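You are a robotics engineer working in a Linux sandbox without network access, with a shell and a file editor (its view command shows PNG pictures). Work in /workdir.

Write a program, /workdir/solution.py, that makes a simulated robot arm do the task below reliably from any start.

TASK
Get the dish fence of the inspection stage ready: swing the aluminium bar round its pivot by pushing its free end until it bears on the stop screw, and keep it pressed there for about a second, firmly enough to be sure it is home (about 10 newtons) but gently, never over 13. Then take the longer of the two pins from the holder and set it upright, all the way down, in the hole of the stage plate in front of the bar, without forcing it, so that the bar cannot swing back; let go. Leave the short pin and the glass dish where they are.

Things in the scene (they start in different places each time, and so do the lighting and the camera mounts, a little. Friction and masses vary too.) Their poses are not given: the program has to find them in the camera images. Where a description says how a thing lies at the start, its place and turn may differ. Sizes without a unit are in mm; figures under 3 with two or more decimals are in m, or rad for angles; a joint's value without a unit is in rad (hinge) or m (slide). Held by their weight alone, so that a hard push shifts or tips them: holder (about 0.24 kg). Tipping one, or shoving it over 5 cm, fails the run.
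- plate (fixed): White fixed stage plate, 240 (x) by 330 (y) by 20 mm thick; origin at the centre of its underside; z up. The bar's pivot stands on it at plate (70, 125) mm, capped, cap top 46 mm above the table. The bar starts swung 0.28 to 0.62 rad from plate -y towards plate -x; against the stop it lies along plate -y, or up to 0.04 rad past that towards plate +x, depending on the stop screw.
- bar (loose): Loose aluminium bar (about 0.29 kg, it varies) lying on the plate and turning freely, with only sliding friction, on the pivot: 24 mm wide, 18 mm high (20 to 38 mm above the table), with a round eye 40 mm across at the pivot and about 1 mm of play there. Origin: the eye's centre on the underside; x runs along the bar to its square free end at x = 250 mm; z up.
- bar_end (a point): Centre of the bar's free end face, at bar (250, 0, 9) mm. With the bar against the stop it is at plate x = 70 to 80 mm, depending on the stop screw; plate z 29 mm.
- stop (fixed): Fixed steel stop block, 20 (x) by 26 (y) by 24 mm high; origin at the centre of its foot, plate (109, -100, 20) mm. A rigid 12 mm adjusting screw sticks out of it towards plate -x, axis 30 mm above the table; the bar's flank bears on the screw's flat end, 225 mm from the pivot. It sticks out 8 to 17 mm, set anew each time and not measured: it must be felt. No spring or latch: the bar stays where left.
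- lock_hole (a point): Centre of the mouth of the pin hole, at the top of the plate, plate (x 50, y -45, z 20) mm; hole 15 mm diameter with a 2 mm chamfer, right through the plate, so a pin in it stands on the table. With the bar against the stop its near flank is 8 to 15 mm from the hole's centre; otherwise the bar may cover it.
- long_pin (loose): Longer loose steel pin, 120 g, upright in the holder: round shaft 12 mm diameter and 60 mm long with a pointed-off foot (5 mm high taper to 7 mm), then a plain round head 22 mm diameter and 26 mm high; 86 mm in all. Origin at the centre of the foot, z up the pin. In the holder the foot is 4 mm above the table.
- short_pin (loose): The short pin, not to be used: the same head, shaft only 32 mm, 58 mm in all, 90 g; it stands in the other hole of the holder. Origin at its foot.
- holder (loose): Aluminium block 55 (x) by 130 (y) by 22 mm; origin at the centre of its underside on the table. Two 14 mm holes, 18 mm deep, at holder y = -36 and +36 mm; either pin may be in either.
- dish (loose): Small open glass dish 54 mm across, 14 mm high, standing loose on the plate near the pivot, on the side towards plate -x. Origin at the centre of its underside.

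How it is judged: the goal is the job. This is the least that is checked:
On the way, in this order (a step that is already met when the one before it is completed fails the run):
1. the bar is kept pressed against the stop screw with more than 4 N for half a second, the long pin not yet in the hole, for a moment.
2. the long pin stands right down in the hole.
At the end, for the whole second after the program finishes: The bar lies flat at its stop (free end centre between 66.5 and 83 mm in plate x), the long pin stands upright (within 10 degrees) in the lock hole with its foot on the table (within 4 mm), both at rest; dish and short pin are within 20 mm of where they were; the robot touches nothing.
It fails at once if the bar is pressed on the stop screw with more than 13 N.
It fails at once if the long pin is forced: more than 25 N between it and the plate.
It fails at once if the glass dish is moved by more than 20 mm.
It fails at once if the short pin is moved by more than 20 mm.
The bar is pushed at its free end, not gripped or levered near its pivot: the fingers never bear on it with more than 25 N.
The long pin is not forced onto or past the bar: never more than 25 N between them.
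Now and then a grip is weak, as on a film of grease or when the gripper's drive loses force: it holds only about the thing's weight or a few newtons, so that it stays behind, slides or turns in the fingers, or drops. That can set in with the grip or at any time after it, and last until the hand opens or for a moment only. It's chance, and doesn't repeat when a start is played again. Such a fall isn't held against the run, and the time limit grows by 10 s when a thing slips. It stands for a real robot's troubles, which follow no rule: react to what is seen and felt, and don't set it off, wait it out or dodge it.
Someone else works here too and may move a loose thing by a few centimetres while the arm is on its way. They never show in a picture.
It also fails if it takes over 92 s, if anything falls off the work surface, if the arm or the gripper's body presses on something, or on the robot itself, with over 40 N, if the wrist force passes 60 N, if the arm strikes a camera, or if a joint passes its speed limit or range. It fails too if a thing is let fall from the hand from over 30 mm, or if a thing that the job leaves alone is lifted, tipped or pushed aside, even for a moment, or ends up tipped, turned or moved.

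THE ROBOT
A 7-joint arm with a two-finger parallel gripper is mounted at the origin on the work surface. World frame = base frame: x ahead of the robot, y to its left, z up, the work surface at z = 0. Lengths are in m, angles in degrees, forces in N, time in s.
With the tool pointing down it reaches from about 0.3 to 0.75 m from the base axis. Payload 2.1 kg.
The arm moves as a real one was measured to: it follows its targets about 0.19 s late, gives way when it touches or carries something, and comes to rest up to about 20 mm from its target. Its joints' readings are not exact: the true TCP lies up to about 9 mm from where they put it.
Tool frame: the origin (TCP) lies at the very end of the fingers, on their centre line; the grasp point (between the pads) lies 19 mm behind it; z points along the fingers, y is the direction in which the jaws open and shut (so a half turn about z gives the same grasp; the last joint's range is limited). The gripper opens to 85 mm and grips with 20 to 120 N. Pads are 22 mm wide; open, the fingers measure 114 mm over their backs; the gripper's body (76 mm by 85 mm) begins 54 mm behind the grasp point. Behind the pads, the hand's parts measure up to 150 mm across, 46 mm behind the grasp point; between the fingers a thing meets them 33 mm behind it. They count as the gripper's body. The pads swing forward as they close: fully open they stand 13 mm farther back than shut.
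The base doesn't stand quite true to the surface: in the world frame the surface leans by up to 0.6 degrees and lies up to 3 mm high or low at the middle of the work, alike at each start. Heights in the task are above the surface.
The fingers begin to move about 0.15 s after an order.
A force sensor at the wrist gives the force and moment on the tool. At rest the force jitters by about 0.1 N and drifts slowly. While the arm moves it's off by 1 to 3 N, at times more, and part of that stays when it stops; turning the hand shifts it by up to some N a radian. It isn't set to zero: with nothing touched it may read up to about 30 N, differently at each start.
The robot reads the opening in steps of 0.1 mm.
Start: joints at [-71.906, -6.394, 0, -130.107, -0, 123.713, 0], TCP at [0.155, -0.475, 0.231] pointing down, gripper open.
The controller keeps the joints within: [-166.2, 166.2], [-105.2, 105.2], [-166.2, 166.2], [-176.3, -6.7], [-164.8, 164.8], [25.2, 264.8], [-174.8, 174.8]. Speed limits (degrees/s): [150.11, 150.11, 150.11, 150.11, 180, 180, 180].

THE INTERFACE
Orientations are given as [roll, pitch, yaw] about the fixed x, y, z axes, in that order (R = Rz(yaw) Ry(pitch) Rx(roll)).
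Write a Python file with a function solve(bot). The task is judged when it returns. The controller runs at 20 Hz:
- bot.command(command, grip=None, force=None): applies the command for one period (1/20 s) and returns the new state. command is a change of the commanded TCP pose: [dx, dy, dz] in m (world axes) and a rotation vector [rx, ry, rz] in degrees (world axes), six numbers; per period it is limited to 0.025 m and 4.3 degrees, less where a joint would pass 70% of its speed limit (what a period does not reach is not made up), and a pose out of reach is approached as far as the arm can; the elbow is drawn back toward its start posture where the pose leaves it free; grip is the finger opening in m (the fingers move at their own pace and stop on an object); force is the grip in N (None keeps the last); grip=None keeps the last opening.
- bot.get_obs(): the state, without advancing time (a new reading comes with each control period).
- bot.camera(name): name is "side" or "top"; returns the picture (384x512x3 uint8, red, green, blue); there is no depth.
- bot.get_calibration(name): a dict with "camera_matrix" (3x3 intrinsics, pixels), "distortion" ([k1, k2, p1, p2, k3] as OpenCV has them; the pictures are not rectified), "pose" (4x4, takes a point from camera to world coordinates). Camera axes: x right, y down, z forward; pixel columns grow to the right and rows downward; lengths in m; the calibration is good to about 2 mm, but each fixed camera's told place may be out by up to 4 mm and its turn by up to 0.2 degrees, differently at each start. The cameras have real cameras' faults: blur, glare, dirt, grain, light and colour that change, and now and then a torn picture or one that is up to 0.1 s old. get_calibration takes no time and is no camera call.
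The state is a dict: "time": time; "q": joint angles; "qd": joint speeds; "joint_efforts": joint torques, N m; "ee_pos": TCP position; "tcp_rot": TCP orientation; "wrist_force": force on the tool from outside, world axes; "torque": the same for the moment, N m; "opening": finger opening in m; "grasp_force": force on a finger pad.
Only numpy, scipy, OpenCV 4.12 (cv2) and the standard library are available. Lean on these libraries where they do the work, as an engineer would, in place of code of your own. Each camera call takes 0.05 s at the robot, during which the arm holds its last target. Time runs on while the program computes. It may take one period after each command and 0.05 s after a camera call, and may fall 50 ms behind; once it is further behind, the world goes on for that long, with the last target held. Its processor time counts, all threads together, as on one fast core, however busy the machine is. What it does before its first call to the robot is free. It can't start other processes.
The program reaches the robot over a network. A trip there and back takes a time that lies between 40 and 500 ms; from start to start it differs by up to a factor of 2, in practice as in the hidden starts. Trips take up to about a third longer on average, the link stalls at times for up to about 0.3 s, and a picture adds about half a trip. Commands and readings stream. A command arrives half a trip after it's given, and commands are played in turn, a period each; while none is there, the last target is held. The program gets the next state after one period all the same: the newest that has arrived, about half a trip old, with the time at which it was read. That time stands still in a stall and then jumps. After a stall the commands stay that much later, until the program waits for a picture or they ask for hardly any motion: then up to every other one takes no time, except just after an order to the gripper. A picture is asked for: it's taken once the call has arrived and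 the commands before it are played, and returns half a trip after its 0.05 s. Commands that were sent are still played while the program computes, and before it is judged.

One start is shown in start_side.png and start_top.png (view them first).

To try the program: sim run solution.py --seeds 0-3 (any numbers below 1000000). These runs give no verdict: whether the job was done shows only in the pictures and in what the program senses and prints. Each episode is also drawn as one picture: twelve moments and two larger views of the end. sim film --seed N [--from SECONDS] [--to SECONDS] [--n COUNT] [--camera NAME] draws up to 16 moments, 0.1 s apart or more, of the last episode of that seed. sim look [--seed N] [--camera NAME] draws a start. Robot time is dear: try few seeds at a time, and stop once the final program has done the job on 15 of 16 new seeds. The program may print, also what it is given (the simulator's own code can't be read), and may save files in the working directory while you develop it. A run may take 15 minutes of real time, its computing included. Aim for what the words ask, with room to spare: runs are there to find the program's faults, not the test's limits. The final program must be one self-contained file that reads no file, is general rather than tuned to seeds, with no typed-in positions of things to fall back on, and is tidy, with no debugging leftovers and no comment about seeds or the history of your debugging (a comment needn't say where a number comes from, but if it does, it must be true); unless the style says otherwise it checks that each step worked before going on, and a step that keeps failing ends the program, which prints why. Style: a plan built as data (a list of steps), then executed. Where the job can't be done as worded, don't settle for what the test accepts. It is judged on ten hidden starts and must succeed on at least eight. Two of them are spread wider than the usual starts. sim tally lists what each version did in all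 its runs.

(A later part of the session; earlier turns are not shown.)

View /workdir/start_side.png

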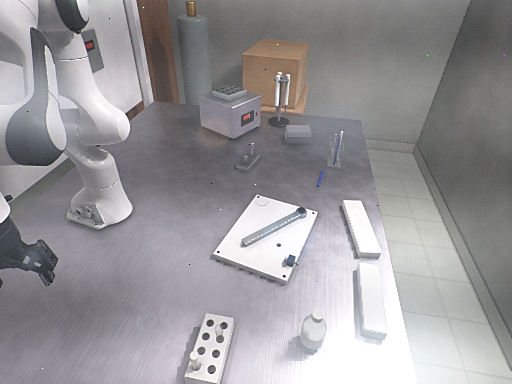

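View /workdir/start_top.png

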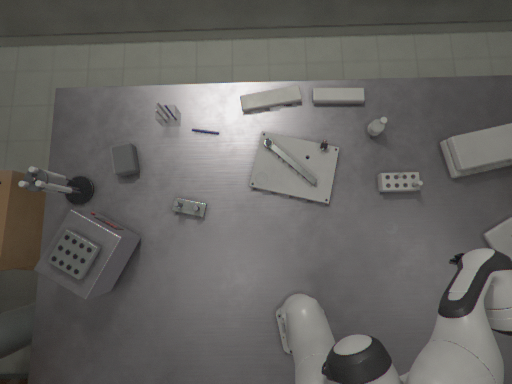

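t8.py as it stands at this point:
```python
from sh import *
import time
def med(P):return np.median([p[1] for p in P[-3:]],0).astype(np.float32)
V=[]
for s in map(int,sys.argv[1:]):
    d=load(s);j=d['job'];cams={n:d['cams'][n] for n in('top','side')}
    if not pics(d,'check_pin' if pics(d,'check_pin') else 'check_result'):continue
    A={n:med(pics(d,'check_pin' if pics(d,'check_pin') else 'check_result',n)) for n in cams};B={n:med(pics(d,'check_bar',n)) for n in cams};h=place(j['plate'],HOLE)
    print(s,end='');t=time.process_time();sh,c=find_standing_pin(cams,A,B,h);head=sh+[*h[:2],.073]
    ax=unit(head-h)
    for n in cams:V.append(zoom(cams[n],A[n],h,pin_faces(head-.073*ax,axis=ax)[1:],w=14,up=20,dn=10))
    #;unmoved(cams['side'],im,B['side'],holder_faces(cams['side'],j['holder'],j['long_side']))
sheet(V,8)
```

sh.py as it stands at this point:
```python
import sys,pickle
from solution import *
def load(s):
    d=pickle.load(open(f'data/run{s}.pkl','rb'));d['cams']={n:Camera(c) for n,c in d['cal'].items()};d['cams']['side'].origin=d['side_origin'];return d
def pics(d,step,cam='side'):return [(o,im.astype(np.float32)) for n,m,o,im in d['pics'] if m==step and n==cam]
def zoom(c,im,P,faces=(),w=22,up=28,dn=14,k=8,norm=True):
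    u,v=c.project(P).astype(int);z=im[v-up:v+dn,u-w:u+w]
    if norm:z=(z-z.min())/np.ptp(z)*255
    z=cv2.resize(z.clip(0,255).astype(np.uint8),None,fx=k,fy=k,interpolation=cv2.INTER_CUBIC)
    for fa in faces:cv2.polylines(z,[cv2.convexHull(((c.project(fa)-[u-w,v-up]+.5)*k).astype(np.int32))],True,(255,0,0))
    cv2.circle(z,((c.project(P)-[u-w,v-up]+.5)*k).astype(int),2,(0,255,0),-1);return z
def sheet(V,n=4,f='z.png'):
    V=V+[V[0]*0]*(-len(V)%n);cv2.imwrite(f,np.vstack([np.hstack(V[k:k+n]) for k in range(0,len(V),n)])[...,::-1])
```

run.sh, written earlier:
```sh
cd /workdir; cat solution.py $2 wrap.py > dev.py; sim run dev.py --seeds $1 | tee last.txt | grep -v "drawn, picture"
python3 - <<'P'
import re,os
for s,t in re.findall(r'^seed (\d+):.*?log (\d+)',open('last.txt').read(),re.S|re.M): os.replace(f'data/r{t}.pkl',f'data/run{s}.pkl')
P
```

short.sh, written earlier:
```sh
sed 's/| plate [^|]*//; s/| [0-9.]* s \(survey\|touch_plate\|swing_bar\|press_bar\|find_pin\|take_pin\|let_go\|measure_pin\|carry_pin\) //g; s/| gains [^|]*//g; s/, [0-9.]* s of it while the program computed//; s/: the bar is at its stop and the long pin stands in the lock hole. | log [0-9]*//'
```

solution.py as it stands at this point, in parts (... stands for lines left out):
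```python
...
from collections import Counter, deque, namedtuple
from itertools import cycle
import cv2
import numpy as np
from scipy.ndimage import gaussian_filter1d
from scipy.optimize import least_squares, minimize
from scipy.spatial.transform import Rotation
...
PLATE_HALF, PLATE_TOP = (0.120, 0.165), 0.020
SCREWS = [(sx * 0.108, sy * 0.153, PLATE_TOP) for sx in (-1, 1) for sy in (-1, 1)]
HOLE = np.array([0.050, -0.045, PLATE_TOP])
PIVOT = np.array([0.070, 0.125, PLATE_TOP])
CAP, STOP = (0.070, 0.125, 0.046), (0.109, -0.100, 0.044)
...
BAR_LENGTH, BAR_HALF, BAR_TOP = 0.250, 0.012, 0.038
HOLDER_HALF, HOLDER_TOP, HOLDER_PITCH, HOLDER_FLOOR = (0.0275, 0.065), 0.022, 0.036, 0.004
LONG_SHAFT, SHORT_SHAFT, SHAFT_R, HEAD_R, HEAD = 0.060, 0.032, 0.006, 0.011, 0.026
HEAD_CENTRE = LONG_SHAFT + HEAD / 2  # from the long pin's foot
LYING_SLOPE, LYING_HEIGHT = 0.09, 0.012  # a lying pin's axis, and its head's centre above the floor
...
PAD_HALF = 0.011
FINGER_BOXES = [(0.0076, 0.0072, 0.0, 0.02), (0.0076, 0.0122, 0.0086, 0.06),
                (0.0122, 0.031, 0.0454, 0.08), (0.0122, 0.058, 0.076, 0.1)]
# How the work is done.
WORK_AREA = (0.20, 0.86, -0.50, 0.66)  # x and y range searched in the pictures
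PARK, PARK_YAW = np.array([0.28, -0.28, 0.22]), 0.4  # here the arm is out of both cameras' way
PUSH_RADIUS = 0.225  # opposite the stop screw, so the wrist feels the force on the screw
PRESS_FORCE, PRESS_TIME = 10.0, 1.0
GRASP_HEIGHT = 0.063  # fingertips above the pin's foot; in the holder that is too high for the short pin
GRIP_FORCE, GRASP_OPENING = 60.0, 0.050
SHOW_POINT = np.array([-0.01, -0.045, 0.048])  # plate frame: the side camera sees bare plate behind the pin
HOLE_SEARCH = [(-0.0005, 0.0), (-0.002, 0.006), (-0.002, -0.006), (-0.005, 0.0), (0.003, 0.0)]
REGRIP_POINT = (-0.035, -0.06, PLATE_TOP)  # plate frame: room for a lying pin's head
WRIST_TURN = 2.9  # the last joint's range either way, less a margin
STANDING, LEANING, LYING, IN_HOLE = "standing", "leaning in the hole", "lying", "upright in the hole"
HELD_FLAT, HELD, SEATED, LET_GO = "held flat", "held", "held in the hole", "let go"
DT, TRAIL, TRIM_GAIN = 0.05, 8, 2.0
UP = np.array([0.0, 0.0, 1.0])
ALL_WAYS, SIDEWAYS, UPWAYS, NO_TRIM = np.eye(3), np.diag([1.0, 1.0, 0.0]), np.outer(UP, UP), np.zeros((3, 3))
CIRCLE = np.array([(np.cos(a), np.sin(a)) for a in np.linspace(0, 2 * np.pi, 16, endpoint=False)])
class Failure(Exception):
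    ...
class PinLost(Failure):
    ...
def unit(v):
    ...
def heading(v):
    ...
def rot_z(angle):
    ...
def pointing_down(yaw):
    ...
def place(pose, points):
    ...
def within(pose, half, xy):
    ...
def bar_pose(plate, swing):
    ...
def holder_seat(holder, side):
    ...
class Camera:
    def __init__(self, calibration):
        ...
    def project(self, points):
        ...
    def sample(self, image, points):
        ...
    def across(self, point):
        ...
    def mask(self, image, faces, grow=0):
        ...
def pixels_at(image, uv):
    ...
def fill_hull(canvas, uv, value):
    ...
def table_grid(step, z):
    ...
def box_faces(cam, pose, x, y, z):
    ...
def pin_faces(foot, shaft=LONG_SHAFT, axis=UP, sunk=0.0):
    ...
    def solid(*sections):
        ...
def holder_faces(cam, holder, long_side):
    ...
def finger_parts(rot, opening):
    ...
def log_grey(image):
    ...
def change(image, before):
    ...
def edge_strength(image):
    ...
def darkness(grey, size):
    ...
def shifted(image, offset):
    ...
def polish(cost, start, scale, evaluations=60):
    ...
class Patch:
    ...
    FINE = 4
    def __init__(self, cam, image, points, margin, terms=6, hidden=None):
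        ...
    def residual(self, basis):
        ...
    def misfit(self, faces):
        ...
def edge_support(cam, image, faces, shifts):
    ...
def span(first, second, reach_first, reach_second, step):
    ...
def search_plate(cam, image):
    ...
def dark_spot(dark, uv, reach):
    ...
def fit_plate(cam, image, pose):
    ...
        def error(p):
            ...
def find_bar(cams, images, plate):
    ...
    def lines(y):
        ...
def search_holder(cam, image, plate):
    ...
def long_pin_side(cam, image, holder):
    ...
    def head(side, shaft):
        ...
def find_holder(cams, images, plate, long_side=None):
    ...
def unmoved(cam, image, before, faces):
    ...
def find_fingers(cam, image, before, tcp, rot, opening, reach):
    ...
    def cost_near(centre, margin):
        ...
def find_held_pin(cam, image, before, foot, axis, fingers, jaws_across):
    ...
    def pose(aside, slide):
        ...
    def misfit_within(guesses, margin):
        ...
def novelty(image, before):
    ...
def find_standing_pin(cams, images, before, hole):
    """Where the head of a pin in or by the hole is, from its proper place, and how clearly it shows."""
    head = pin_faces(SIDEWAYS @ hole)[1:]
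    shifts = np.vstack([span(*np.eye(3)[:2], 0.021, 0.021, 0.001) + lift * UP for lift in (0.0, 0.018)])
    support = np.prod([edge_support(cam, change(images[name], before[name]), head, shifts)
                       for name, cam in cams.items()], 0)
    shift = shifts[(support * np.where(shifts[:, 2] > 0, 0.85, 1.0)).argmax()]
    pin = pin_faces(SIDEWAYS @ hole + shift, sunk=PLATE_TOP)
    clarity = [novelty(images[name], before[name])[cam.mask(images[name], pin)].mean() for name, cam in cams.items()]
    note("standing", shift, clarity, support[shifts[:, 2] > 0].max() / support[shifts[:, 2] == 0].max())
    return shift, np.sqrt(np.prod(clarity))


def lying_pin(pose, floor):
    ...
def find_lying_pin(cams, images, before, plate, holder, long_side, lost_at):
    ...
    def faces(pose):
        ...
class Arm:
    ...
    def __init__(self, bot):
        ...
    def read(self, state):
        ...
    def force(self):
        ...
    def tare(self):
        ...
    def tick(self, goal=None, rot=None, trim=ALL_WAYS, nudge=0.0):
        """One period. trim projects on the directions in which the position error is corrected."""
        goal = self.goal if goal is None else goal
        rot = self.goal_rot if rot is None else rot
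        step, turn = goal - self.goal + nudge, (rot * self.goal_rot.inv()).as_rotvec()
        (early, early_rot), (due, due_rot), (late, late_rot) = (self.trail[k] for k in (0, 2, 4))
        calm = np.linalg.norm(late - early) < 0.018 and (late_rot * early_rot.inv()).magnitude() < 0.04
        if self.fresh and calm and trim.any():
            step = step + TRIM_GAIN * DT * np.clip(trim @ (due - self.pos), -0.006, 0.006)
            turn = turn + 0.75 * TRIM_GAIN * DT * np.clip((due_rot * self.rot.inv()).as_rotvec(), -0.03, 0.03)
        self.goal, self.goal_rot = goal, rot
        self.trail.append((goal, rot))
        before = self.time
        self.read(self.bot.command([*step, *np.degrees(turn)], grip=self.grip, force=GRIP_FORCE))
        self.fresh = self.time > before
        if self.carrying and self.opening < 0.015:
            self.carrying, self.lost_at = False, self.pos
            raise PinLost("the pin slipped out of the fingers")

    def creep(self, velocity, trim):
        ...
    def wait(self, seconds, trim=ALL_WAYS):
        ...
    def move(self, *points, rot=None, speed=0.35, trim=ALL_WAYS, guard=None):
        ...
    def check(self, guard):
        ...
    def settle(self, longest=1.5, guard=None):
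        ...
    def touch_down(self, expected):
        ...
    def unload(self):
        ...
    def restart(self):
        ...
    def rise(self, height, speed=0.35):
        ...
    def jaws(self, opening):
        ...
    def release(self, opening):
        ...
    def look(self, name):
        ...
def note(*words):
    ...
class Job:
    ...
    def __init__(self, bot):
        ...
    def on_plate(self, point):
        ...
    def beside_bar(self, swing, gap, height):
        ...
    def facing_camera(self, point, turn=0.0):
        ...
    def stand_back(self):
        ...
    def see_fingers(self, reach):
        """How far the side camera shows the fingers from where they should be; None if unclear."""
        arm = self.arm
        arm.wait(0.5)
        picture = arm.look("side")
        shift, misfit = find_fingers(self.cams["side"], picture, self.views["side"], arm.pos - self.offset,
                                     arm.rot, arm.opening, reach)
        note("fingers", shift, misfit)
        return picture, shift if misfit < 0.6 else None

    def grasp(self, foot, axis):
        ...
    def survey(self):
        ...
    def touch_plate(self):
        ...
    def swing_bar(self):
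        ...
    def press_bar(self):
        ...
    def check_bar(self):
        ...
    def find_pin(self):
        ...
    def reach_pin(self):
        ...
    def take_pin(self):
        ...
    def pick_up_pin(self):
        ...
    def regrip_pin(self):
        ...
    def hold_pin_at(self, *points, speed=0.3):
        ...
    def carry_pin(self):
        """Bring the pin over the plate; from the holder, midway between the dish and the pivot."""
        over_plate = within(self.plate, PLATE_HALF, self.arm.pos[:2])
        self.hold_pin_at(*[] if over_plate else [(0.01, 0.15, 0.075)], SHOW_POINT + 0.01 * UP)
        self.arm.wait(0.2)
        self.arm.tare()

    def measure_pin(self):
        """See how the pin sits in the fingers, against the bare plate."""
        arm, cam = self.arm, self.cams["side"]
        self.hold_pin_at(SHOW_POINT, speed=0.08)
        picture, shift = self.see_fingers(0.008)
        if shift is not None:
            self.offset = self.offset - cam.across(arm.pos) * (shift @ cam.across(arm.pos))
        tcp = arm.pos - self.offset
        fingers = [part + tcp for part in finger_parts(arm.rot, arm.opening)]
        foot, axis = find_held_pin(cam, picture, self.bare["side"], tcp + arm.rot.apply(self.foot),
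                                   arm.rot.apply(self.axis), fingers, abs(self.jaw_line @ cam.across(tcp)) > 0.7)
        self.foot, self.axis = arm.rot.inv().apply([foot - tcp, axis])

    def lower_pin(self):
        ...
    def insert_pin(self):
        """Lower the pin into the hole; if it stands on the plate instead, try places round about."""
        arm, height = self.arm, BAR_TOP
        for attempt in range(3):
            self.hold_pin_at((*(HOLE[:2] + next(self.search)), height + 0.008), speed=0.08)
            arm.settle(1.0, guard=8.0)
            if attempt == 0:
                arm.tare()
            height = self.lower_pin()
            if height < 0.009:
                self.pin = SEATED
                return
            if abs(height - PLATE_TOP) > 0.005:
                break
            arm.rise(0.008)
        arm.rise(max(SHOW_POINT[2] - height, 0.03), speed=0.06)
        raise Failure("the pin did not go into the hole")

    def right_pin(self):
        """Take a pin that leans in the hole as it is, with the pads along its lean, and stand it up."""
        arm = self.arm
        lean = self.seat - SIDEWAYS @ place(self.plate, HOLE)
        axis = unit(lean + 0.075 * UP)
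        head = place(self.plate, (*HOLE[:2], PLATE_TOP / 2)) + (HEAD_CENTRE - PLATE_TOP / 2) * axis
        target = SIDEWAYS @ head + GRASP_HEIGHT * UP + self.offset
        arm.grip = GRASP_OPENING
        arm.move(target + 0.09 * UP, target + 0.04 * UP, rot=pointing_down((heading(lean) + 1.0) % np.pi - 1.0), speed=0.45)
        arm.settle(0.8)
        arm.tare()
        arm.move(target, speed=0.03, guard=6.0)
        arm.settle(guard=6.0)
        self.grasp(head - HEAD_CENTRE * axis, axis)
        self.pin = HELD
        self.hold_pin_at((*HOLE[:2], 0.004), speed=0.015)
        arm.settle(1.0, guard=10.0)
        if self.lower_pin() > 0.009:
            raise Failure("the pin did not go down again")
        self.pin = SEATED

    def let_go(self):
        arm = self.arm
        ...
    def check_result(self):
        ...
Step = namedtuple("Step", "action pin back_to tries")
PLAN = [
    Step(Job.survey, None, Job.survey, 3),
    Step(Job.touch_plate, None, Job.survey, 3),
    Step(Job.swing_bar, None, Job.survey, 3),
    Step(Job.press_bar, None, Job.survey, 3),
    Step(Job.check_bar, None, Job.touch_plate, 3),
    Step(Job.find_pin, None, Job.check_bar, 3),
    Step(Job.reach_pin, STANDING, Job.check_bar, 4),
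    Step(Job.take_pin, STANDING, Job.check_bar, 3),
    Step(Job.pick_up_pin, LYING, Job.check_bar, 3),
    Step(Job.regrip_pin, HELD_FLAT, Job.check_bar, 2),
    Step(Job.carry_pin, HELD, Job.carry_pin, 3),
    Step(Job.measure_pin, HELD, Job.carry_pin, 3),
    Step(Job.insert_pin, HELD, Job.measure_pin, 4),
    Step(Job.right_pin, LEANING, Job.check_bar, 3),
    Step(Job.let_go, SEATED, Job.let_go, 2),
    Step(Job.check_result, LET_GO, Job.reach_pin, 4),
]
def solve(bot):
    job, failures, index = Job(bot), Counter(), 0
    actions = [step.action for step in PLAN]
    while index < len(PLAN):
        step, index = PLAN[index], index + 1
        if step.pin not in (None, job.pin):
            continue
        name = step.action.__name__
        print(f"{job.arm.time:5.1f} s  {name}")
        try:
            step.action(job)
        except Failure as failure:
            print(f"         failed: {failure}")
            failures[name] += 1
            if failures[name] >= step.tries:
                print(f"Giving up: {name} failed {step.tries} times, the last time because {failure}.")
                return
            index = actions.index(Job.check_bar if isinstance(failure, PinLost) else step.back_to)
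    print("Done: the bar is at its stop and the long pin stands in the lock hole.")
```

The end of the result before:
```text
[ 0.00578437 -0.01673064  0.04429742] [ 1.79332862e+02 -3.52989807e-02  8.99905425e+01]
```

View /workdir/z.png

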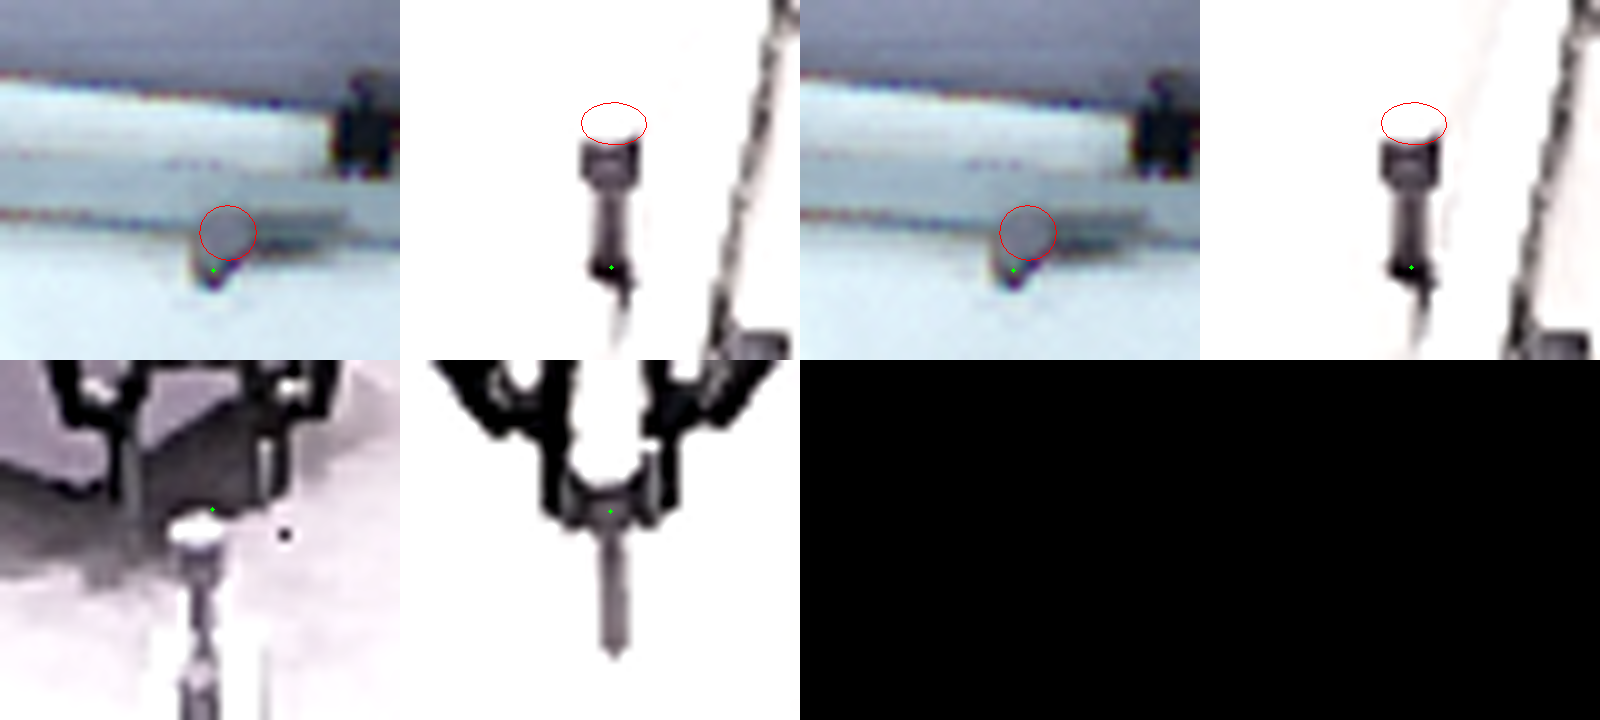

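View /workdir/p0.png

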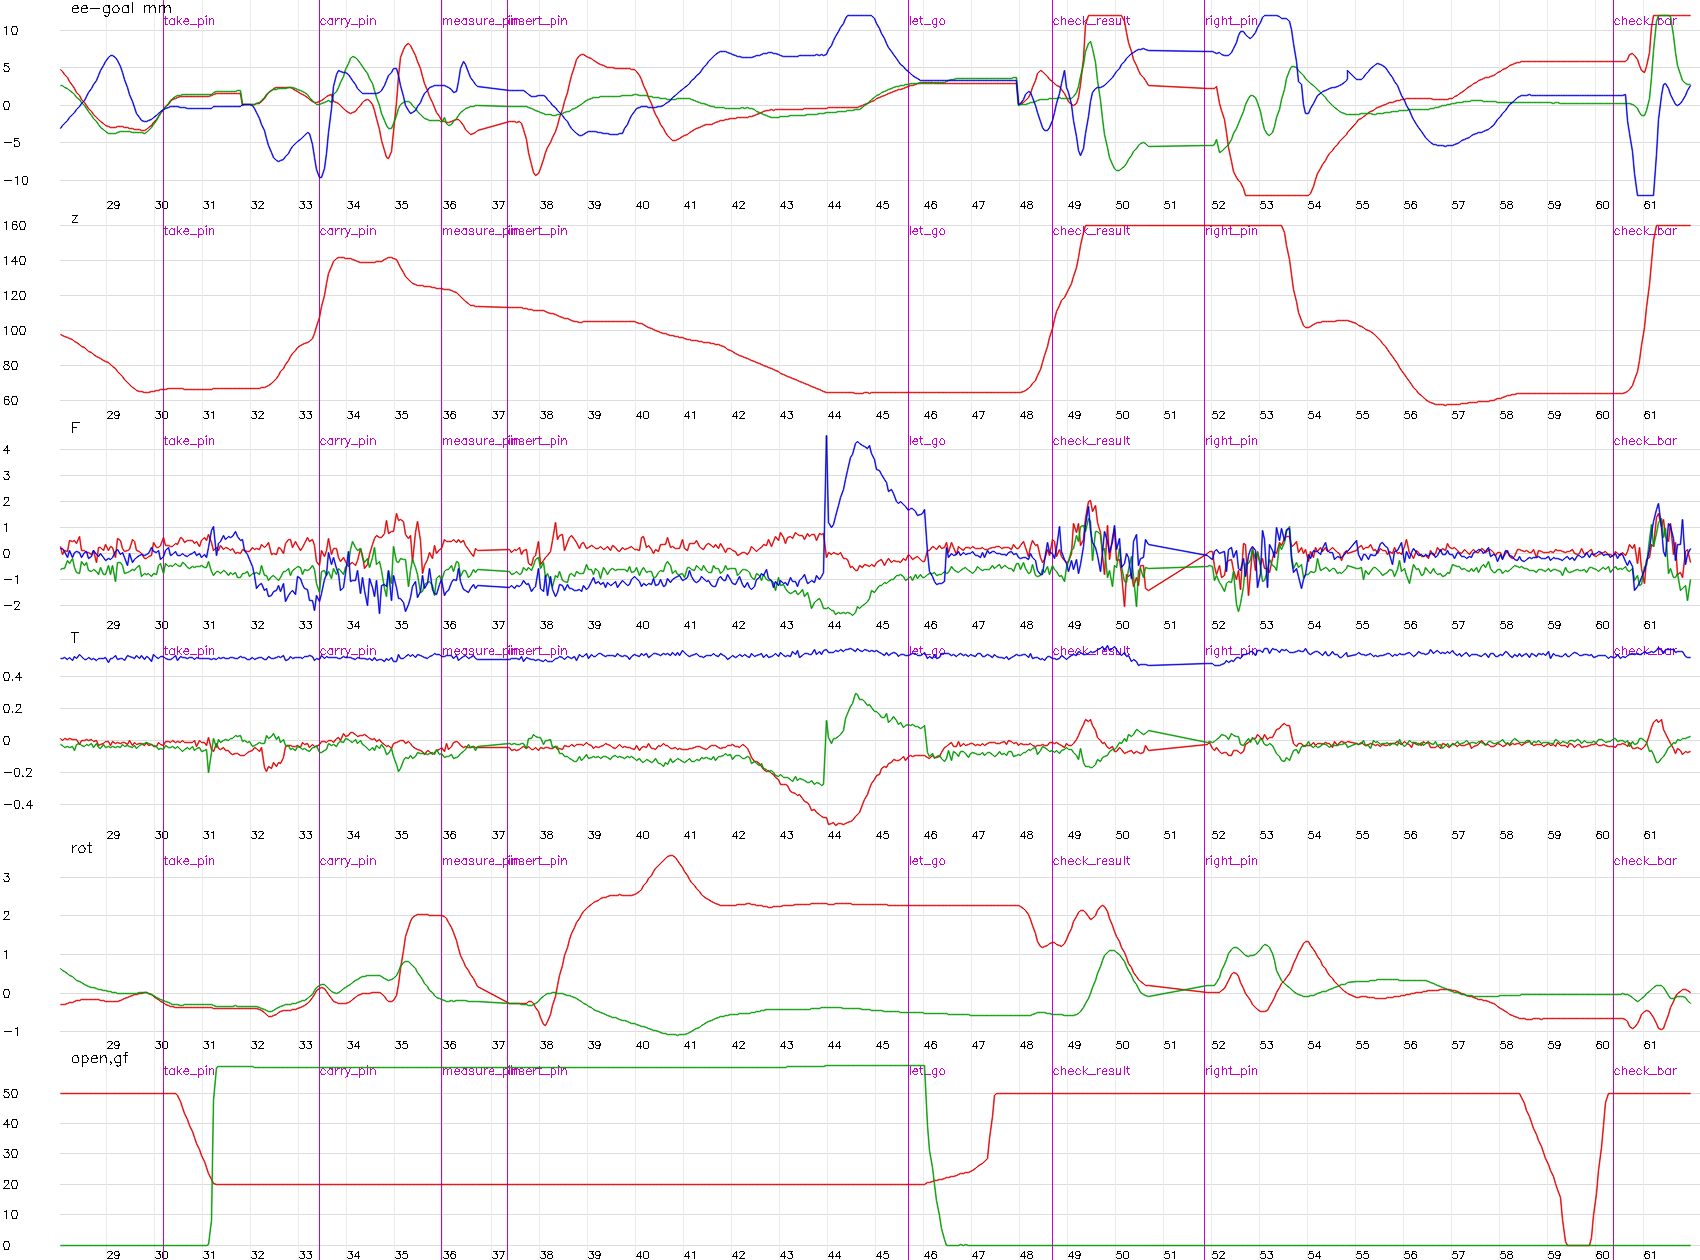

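```bash
cd /workdir; cat > ed.py <<'E'
s=open('solution.py').read()
def rep(a,b):
    global s
    assert s.count(a)>=1,a
    s=s.replace(a,b)
def between(a,b,new):
    global s
    i=s.index(a);j=s.index(b,i);s=s[:i]+new+s[j:]
def save():open('solution.py','w').write(s)
E
python3 - <<'E'
from ed import *
rep('''        calm = np.linalg.norm(late - early) < 0.018 and (late_rot * early_rot.inv()).magnitude() < 0.04
        if self.fresh and calm and trim.any():
            step = step + TRIM_GAIN * DT * np.clip(trim @ (due - self.pos), -0.006, 0.006)
''','''        travel, error = late - early, due - self.pos
        calm = np.linalg.norm(travel) < 0.018 and (late_rot * early_rot.inv()).magnitude() < 0.04
        if self.fresh and calm and trim.any():
            if np.linalg.norm(travel) > 0.003:  # lag along the way is no error to be trimmed
                error = error - unit(travel) * (unit(travel) @ error)
            step = step + TRIM_GAIN * DT * np.clip(trim @ error, -0.006, 0.006)
''')
rep("shift if misfit < 0.6 else None","shift if misfit < 0.7 else None")
rep("np.array([-0.01, -0.045, 0.048])","np.array([-0.01, -0.045, 0.056])")
rep('''        arm, height = self.arm, BAR_TOP
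        for attempt in range(3):
            self.hold_pin_at((*(HOLE[:2] + next(self.search)), height + 0.008), speed=0.08)
            arm.settle(1.0, guard=8.0)
            if attempt == 0:
                arm.tare()
''','''        arm, start = self.arm, SHOW_POINT[2]
        arm.tare()
        for _ in range(3):
            self.hold_pin_at((*(HOLE[:2] + next(self.search)), start), speed=0.08)
            arm.wait(0.4)
''')
rep("            arm.rise(0.008)\n","            arm.rise(0.01)\n            start = height + 0.01\n")
rep("SHOW_POINT + 0.01 * UP)","SHOW_POINT + 0.005 * UP)")
rep('''        picture, shift = self.see_fingers(0.008)
''','''        picture, shift = self.see_fingers(0.008)
        arm.wait(0.2)
''')
between("    shifts = np.vstack([span(*np.eye(3)[:2], 0.021","    pin = pin_faces(SIDEWAYS @ hole + shift",'''    level = span(*np.eye(3)[:2], 0.02, 0.02, 0.001)
    level = level[np.linalg.norm(level, axis=1) < 0.02]
    shifts = np.vstack([level, level + 0.018 * UP])
    support = np.prod([edge_support(cam, change(images[name], before[name]), head, shifts)
                       for name, cam in cams.items()], 0)
    upright = np.linalg.norm(shifts, axis=1) < 0.005
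    note("ratio", support[~upright].max() / support[upright].max(), shifts[support.argmax()])
    shift = shifts[(support * np.where(upright, 1.3, 1.0)).argmax()]  # glare and shadows can fake a lean
''')
rep(", support[shifts[:, 2] > 0].max() / support[shifts[:, 2] == 0].max())",")")
rep('''the last time because {failure}.")
''','''the last time because {failure}.")
                if not job.arm.carrying:
                    job.stand_back()
''')
save()
E
sed -i "s#os.replace(f'data/r{t}.pkl',f'data/run{s}.pkl')#(os.path.exists(f'data/run{s}.pkl') and os.replace(f'data/run{s}.pkl',f'data/old{s}_{os.getpid()}.pkl'),os.replace(f'data/r{t}.pkl',f'data/run{s}.pkl'))#" run.sh
python3 t8.py 2 5 6 7 8 9 11 12 13 14 15 | paste - - 
cat > x6.py <<'E'

_lg=Job.let_go;_n=[0]
def let_go(job):
    if not _n[0]:
        _n[0]=1;arm=job.arm;a=(job.plate[0]*1e4)%6.28;job.axis=unit(job.axis+arm.rot.inv().apply([np.cos(a),np.sin(a),0])*.11)
        job.hold_pin_at((*HOLE[:2],.002),speed=.01);arm.wait(1)
    _lg(job)
PLAN[-2]=PLAN[-2]._replace(action=let_go,back_to=let_go)
E
cat > x7.py <<'E'

_cp=Job.carry_pin;_n=[0]
def carry_pin(job):
    if not _n[0]:
        _n[0]=1;arm=job.arm;u=(job.plate[0]*1e4)%1
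        p=job.on_plate((-.02,-.02,.045)) if u<.5 else job.on_plate((-.0,.215,.025))
        if u<.5:arm.move(job.on_plate((0,.15,.14)))
        arm.move(p+.063*UP,rot=Rotation.from_rotvec([.2*np.cos(u*40),.2*np.sin(u*40),0])*arm.goal_rot);arm.wait(.4)
        arm.grip=.03;arm.wait(.5);arm.grip=0.;arm.wait(1)
    _cp(job)
PLAN[:]=[s._replace(action=carry_pin if s.action is _cp else s.action,back_to=carry_pin if s.back_to is _cp else s.back_to) for s in PLAN]
E
cat > short2.sh <<'E'
bash short.sh | sed 's/| fingers [^|]*| offset/| offset/;s/| swing [^|]*//g;s/| share [^|]*//;s/| match [^|]*//g;s/\(| grasp [^[]*\)[^|]*/\1/g'
E
bash run.sh 16,17 x6.py | bash short2.sh; bash run.sh 18,19 x7.py | bash short2.sh
```

```text
2       ratio 0.7305 [-0.001  0.     0.   ]	       standing [-0.001  0.     0.   ] [0.7421 0.9538]
5       ratio 1.6208 [ 0.001 -0.016  0.   ]	       standing [ 0.001 -0.016  0.   ] [0.0676 0.6782]
6       ratio 2.0586 [ 0.012 -0.001  0.   ]	       standing [ 0.012 -0.001  0.   ] [0.7246 0.7946]
7       ratio 0.8607 [0.002 0.    0.   ]	       standing [0.002 0.    0.   ] [0.8159 0.9718]
8       ratio 0.8556 [-0.002 -0.001 -0.   ]	       standing [-0.002 -0.001 -0.   ] [0.7944 0.8569]
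9       ratio 0.8614 [-0.001  0.     0.   ]	       standing [-0.001  0.     0.   ] [0.6747 0.8779]
11       ratio 0.94 [ 0.    -0.003  0.   ]	       standing [ 0.    -0.003  0.   ] [0.7785 0.7789]
12       ratio 0.8288 [0.001 0.    0.   ]	       standing [0.001 0.    0.   ] [0.8215 0.9811]
13       ratio 0.9565 [0.001 0.004 0.   ]	       standing [0.001 0.004 0.   ] [0.5299 0.936 ]
14       ratio 0.9369 [0.001 0.002 0.   ]	       standing [0.001 0.002 0.   ] [0.7421 0.8807]
15       ratio 0.8039 [0.001 0.001 0.   ]	       standing [0.001 0.001 0.   ] [0.865  0.9801]


seed 16: stopped at 92.01 s: out of time (92.01 s) |  {'wrist_N': 11.11, 'joint_speed': 0.47} | offset [ 0.0029 -0.0035 0.0049] | pressed 9.9739 0.054 0.0272 | 18.4 s check_bar | holder [0.41 0.3909 0.0494] -1 | 21.1 s reach_pin | fingers [-0.0044 -0.0049 0. ] 0.6519 | grasp 0.02 58.597 | fingers [0.0007 0.0003 0. ] 0.5716 | held 0.0009 -0.0004 0.4201 | 37.1 s insert_pin | down [ 0.0003 -0.0007 -0.0174] [-0.3329 -0.5779 3.7758] | 50.5 s check_result | ratio 2.3819 [-0.012 0.006 0. ] | standing [-0.012 0.006 0. ] [0.5763 0.8684] | failed: the pin does not stand upright and right down in the hole | 56.4 s right_pin | grasp 0.02 58.7491 | down [-0.0015 0.0001 -0.0204] [-0.2659 -0.1985 4.1271] | 71.4 s check_result | ratio 4.6019 [-0.012 -0.009 -0. ] | standing [-0.012 -0.009 -0. ] [0.9045 0.7949] | failed: the pin does not stand upright and right down in the hole | 74.1 s right_pin | grasp 0.02 58.5708 | down [-0.0006 0.0001 -0.0193] [-0.4434 0.263 3.9175] | 87.9 s check_result | ratio 4.8009 [-0.009 -0.012 -0. ] | standing [-0.009 -0.012 -0. ] [0.9109 0.8009] | failed: the pin does not stand upright and right down in the hole | 90.5 s right_pin

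seed 17: stopped at 92.01 s: out of time (92.01 s) |  {'wrist_N': 10.96, 'joint_speed': 0.54} | offset [ 0.0061 -0.0138 0.0049] | pressed 9.9762 0.0467 0.0272 | 17.9 s check_bar | holder [ 0.4843 0.3713 -0.0746] 1 | 20.8 s reach_pin | fingers [-0.005 -0.0043 0. ] 0.3098 | grasp 0.02 58.7005 | fingers [ 0.0015 -0.0017 0. ] 0.5253 | held 0.0014 -0.0018 0.2959 | 38.0 s insert_pin | down [-0. -0.0013 -0.0175] [-0.5456 -1.1843 3.6671] | 51.8 s check_result | ratio 1.9412 [-0.01 0.008 0. ] | standing [-0.01 0.008 0. ] [0.8273 0.7974] | failed: the pin does not stand upright and right down in the hole | 54.7 s right_pin | grasp 0.02 58.591 | down [-0.0017 0.0004 -0.0209] [-0.2153 -0.7139 4.0595] | 69.5 s check_result | ratio 3.4888 [-0.014 -0.003 -0. ] | standing [-0.014 -0.003 -0. ] [0.9013 0.7574] | failed: the pin does not stand upright and right down in the hole | 72.3 s right_pin | grasp 0.02 58.5686 | down [-0.0006 0.0001 -0.0196] [-0.6328 -0.6982 3.9157] | 87.2 s check_result | ratio 3.728 [-0.012 -0.008 -0. ] | standing [-0.012 -0.008 -0. ] [0.9512 0.7127] | failed: the pin does not stand upright and right down in the hole | 90.0 s right_pin | 2 run

seed 18: ran (89.27 s) |  {'wrist_N': 11.07, 'joint_speed': 0.71} | offset [ 0.0033 -0.011 0.0042] | pressed 9.8682 0.0492 0.0276 | 17.6 s check_bar | holder [ 0.4204 0.4232 -0.3347] 1 | 21.0 s reach_pin | fingers [-0.0052 -0.0024 0. ] 0.5894 | grasp 0.02 58.7005 | failed: the pin slipped out of the fingers | 37.2 s check_bar | ratio 2.1668 [ 0.011 -0.01 0. ] | standing [ 0.011 -0.01 0. ] [0.1733 0.1025] | lying 0.9754 [0.56 0.058 5.4105] [0.5577 0.0594 5.3493 1.1939] [0.5247 0.1011 8.4644 1.3519] | 40.6 s pick_up_pin | grasp 0.0197 58.5769 | 49.7 s regrip_pin | grasp 0.0194 58.4724 | fingers [ 0.0009 -0.0025 0. ] 0.2678 | held 0.0027 0.0207 0.896 | 67.3 s insert_pin | down [0.0025 0.0004 0.0026] [-3.7803 -0.2371 6.8497] | down [-0.0021 0.006 -0.0173] [-3.5917 -0.2455 4.0521] | 82.9 s check_result | ratio 0.8874 [0.001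 0.003 0. ] | standing [0.001 0.003 0. ] [0.8448 0.9226] | Done

seed 19: stopped at 112.01 s: out of time (112.01 s) |  {'wrist_N': 11.11, 'joint_speed': 0.71} | offset [-0.0024 -0.0106 0.0043] | pressed 9.9749 0.0541 0.0273 | 18.5 s check_bar | holder [ 0.3828 0.267 -0.0163] -1 | 21.9 s reach_pin | fingers [-0.004 -0.004 0. ] 0.4679 | grasp 0.02 58.7458 | failed: the pin slipped out of the fingers | 36.7 s check_bar | ratio 2.567 [-0.016 -0.006 0.018] | standing [-0.016 -0.006 0.018] [0.053 0.5729] | lying 0.9871 [0.599 0.079 0.6981] [0.6003 0.0734 0.6522 1.101 ] [0.5577 0.0406 3.7888 1.2812] | 40.1 s pick_up_pin | grasp 0.0208 29.2258 | grasp 0.0197 58.7661 | 50.4 s regrip_pin | grasp 0.0195 58.2705 | fingers [ 0.0016 -0.0042 0. ] 0.3403 | held 0.001 -0.0004 0.7708 | 67.6 s insert_pin | down [ 0.002 0.0013 -0.023 ] [-0.8669 1.2892 3.8407] | 79.5 s check_result | ratio 3.1675 [ 0.013 -0.004 0. ] | standing [ 0.013 -0.004 0. ] [0.9677 0.9379] | failed: the pin does not stand upright and right down in the hole | 84.2 s right_pin | grasp 0.02 58.9009 | down [ 0.0016 0.0015 -0.0204] [-0.5299 0.7234 4.01 ] | 99.0 s check_result | ratio 4.6993 [-0.007 -0.016 -0. ] | standing [-0.007 -0.016 -0. ] [0.8991 0.9095] | failed: the pin does not stand upright and right down in the hole | 102.2 s right_pin | grasp 0.02 58.6923 | 2 run
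```

```bash
cd /workdir; python3 - <<'E'
from ed import *
between("    def right_pin","    def let_go",'''    def right_pin(self):
        """Stand up a pin that leans in the hole: the jaws close in on its head without gripping it."""
        arm, hole = self.arm, SIDEWAYS @ place(self.plate, HOLE)
        lean = unit(self.seat - hole)
        target = hole - 0.001 * lean + GRASP_HEIGHT * UP + self.offset  # its foot is at the far wall
        arm.grip = 0.07
        arm.move(target + 0.09 * UP, target + 0.04 * UP, rot=pointing_down((heading(lean) + 2.5) % np.pi - 2.5 + np.pi / 2),
                 speed=0.45)
        arm.wait(0.5)
        arm.tare()
        arm.move(target, speed=0.03, guard=6.0)
        arm.settle(guard=6.0)
        note("cage", arm.pos - target)
        for arm.grip in np.r_[np.linspace(0.06, 0.03, 14), np.linspace(0.03, 0.0228, 12), np.full(8, 0.0228)]:
            arm.tick(trim=NO_TRIM)
        self.pin = SEATED

''')
save()
E
bash run.sh 16,17,20 x6.py | bash short2.sh | sed 's/^\(seed[^|]*\).*insert_pin/\1/'
```

```text


seed 16: ran (70.13 s)  | down [ 0.0001 -0.0009 -0.0174] [-0.3225 -0.9663 3.7802] | 50.8 s check_result | ratio 2.3785 [-0.011 0.007 0. ] | standing [-0.011 0.007 0. ] [0.6017 0.9094] | failed: the pin does not stand upright and right down in the hole | 56.7 s right_pin | cage [ 0.0009 -0.0003 0.0007] | 66.1 s check_result | ratio 0.7791 [0.002 0. 0. ] | standing [0.002 0. 0. ] [0.7407 0.9819] | Done

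seed 17: stopped at 92.01 s: out of time (92.01 s)  | down [ 0. -0.0012 -0.0173] [-0.2899 -1.3006 3.754 ] | 51.2 s check_result | ratio 2.4281 [-0.01 -0.006 -0. ] | standing [-0.01 -0.006 -0. ] [0.8242 0.7125] | failed: the pin does not stand upright and right down in the hole | 54.1 s right_pin | cage [ 0.0013 -0.0002 -0.0005] | 65.1 s check_result | ratio 1.4761 [-0.008 0.009 0. ] | standing [-0.008 0.009 0. ] [0.7768 0.8082] | failed: the pin does not stand upright and right down in the hole | 71.4 s right_pin | cage [ 0.0016 -0.0007 0. ] | 81.8 s check_result | ratio 1.3354 [ 0.007 -0.017 0.018] | standing [ 0.007 -0.017 0.018] [0.8951 0.8685] | failed: the pin does not stand upright and right down in the hole | 84.6 s reach_pin | fingers [ 0.0007 -0.0021 0. ] 0.2473 | 91.4 s take_pin

seed 20: ran (81.82 s)  | down [ 0.0004 -0.0016 -0.0177] [ 0.2306 -1.5311 3.6843] | 50.1 s check_result | ratio 2.015 [ 0.009 -0.014 0. ] | standing [ 0.009 -0.014 0. ] [0.7906 0.798 ] | failed: the pin does not stand upright and right down in the hole | 53.1 s right_pin | cage [ 0.0014 0.0001 -0.0008] | 63.7 s check_result | ratio 1.4616 [0.011 0.003 0. ] | standing [0.011 0.003 0. ] [0.705 0.836] | failed: the pin does not stand upright and right down in the hole | 66.7 s right_pin | cage [0.0014 0.0001 0. ] | 77.4 s check_result | ratio 0.879 [-0.001 0.002 0. ] | standing [-0.001 0.002 0. ] [0.7005 0.8314] | Done | 3 run
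```

```bash
cd /workdir; cat > t9.py <<'E'
from sh import *
V=[]
def med(P):return np.median([p[1] for p in P],0).astype(np.float32)
for s in sys.argv[1:]:
    d=load(s);j=d['job'];cams={n:d['cams'][n] for n in('top','side')};h=place(j['plate'],HOLE)
    B={n:med(pics(d,'check_bar',n)[:3]) for n in cams};st='check_result' if pics(d,'check_result') else 'check_pin'
    for k in range(0,len(pics(d,st)),3):
        A={n:med(pics(d,st,n)[k:k+3]) for n in cams};print(s,end='');sh,c=find_standing_pin(cams,A,B,h)
        for n in cams:V.append(zoom(cams[n],A[n],h,pin_faces(h*[1,1,0]+sh)[2:],w=14,up=22,dn=8));cv2.putText(V[-1],s,(5,15),0,.5,(255,255,0))
sheet(V,8)
E
python3 t9.py 16 17 20 5 13 18 19| paste - -
```

View /workdir/z.png

```text
16       ratio 2.3785 [-0.011  0.007  0.   ]	       standing [-0.011  0.007  0.   ] [0.6017 0.9094]
16       ratio 0.7791 [0.002 0.    0.   ]	       standing [0.002 0.    0.   ] [0.7407 0.9819]
17       ratio 2.015 [ 0.009 -0.014  0.   ]	       standing [ 0.009 -0.014  0.   ] [0.7906 0.798 ]
17       ratio 1.4616 [0.011 0.003 0.   ]	       standing [0.011 0.003 0.   ] [0.705 0.836]
17       ratio 0.879 [-0.001  0.002  0.   ]	       standing [-0.001  0.002  0.   ] [0.7005 0.8314]
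Traceback (most recent call last):
  File "/workdir/t9.py", line 5, in <module>
    d=load(s);j=d['job'];cams={n:d['cams'][n] for n in('top','side')};h=place(j['plate'],HOLE)
  File "/workdir/sh.py", line 4, in load
    d=pickle.load(open(f'data/run{s}.pkl','rb'));d['cams']={n:Camera(c) for n,c in d['cal'].items()};d['cams']['side'].origin=d['side_origin'];return d
                  ~~~~^^^^^^^^^^^^^^^^^^^^^^^^^
FileNotFoundError: [Errno 2] No such file or directory: 'data/run20.pkl'
```

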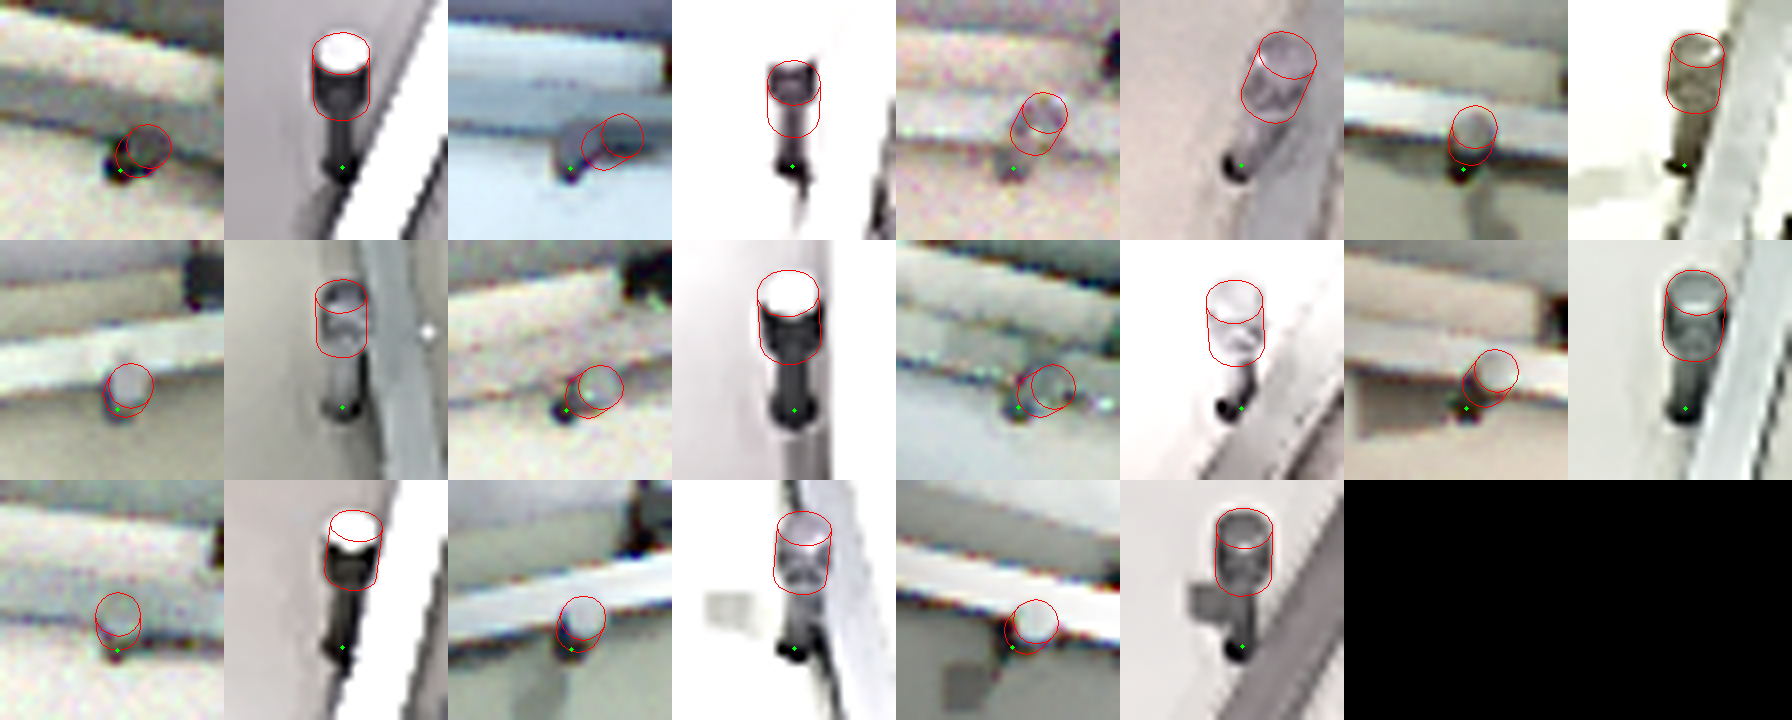

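```bash
cd /workdir; mv data/run17.pkl data/run20.pkl; sed -i "s#r'^seed (\\\\d+):.\*?log (\\\\d+)'#r'^seed (\\\\d+):(?:(?!^seed).)*?log (\\\\d+)'#" run.sh; grep findall run.sh | cut -c1-90; python3 t9.py 16 20 5 13 18 6| paste - -
```

View /workdir/z.png

```text
for s,t in re.findall(r'^seed (\d+):(?:(?!^seed).)*?log (\d+)',open('last.txt').read(),re.
16       ratio 2.3785 [-0.011  0.007  0.   ]	       standing [-0.011  0.007  0.   ] [0.6017 0.9094]
16       ratio 0.7791 [0.002 0.    0.   ]	       standing [0.002 0.    0.   ] [0.7407 0.9819]
20       ratio 2.015 [ 0.009 -0.014  0.   ]	       standing [ 0.009 -0.014  0.   ] [0.7906 0.798 ]
20       ratio 1.4616 [0.011 0.003 0.   ]	       standing [0.011 0.003 0.   ] [0.705 0.836]
20       ratio 0.879 [-0.001  0.002  0.   ]	       standing [-0.001  0.002  0.   ] [0.7005 0.8314]
5       ratio 1.4895 [ 0.    -0.019  0.   ]	       standing [ 0.    -0.019  0.   ] [0.9553 0.8025]
13       ratio 0.9565 [0.001 0.004 0.   ]	       standing [0.001 0.004 0.   ] [0.5299 0.936 ]
18       ratio 0.8874 [0.001 0.003 0.   ]	       standing [0.001 0.003 0.   ] [0.8448 0.9226]
6       ratio 2.0586 [ 0.012 -0.001  0.   ]	       standing [ 0.012 -0.001  0.   ] [0.7246 0.7946]
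```

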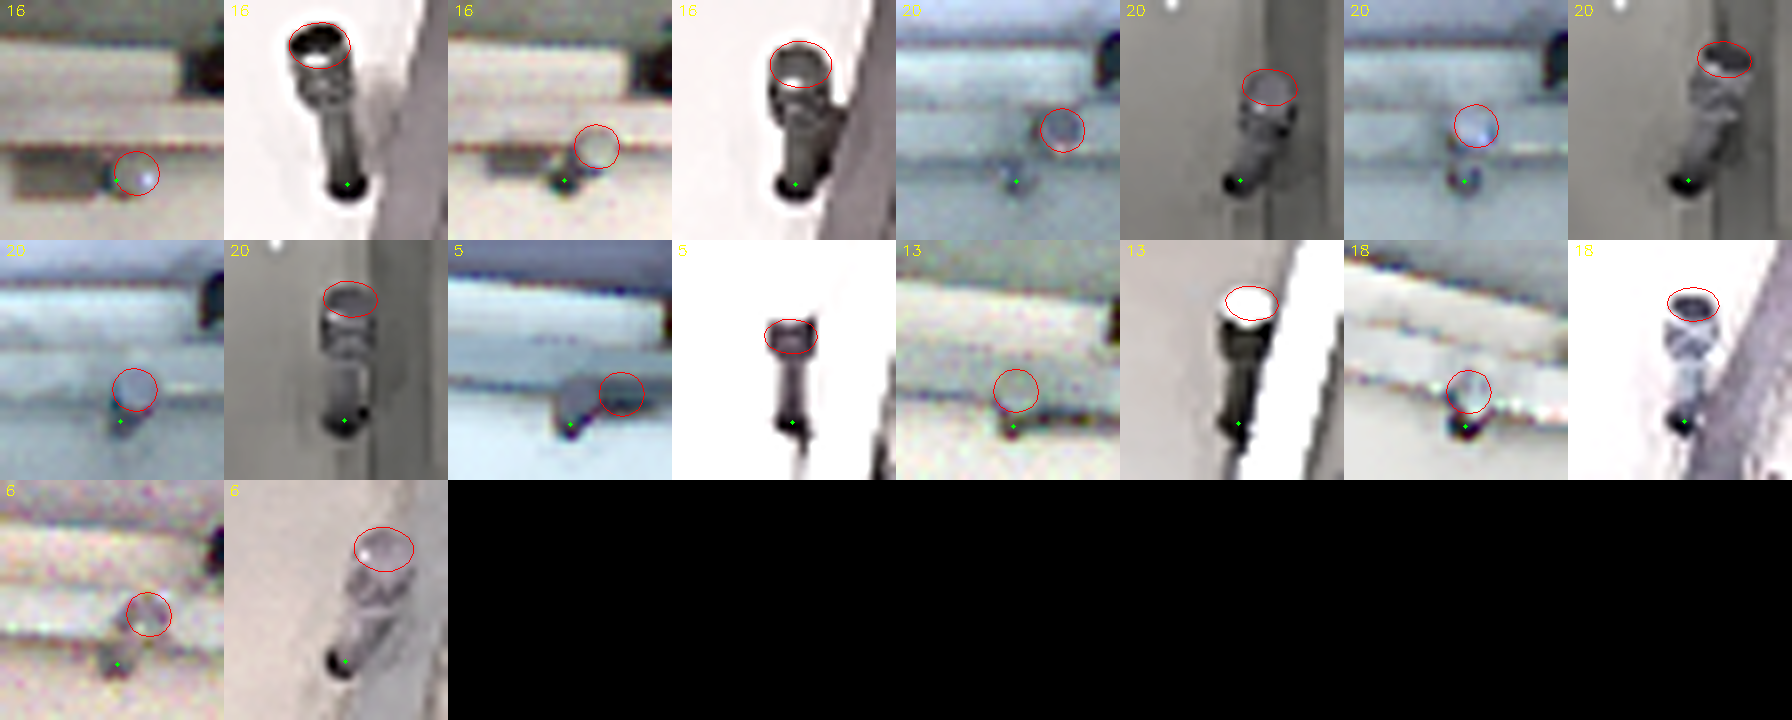

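```bash
cd /workdir; cat > t10.py <<'E'
from sh import *
import solution as S
S.note=lambda *a:None
def med(P):return np.median([p[1] for p in P],0).astype(np.float32)
for s in sys.argv[1:]:
    d=load(s);j=d['job'];cams={n:d['cams'][n] for n in('top','side')};h=place(j['plate'],HOLE)
    B={n:med(pics(d,'check_bar',n)[:3]) for n in cams};st='check_result' if pics(d,'check_result') else 'check_pin'
    for k in range(0,len(pics(d,st)),3):
        A={n:med(pics(d,st,n)[k:k+3]) for n in cams}
        sh=span(*np.eye(3)[:2],.02,.02,.001);sh=sh[np.linalg.norm(sh,axis=1)<.02];up=np.linalg.norm(sh,axis=1)<.005;far=np.linalg.norm(sh,axis=1)>.009
        sup=np.prod([edge_support(c,change(A[n],B[n]),pin_faces(h*[1,1,0])[1:],sh) for n,c in cams.items()],0)
        a,b=sh[up][sup[up].argmax()],sh[far][sup[far].argmax()]
        def F(x):
            ax=unit(x+.07*UP);return pin_faces(h*[1,1,.5]-.01*ax,axis=ax,sunk=.02)
        P=[Patch(c,change(A[n],B[n]),np.vstack(F(a)+F(b)),3,3) for n,c in cams.items()]
        print(s,'edge %.2f'%(sup[far].max()/sup[up].max()),'region',[round((1-p.misfit(F(b)))/(1-p.misfit(F(a))),2) for p in P],'%.2f'%(sum(1-p.misfit(F(b)) for p in P)/sum(1-p.misfit(F(a)) for p in P)))
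E
python3 t10.py 16 20 6 5 13 18 2 7 8 9 11 12 14 15 | sed s/np.float64//g
```

```text
16 edge 2.38 region [(0.24), (1.2)] 1.17
16 edge 0.47 region [(0.17), (0.92)] 0.82
20 edge 2.02 region [(1.1), (16.61)] 1.37
20 edge 1.46 region [(1.52), (3.38)] 1.78
20 edge 0.63 region [(0.33), (0.75)] 0.62
6 edge 2.06 region [(1.39), (7.15)] 1.76
5 edge 1.49 region [(1.25), (1.09)] 1.14
13 edge 0.93 region [(2.7), (0.68)] 0.91
18 edge 0.53 region [(0.62), (0.61)] 0.61
2 edge 0.59 region [(0.69), (0.8)] 0.77
7 edge 0.59 region [(0.53), (0.91)] 0.81
8 edge 0.61 region [(0.67), (0.86)] 0.74
9 edge 0.86 region [(1.32), (0.77)] 0.90
11 edge 0.83 region [(0.52), (0.73)] 0.63
12 edge 0.58 region [(1.05), (0.9)] 0.92
14 edge 0.73 region [(0.87), (0.84)] 0.86
15 edge 0.54 region [(0.58), (0.93)] 0.83
```

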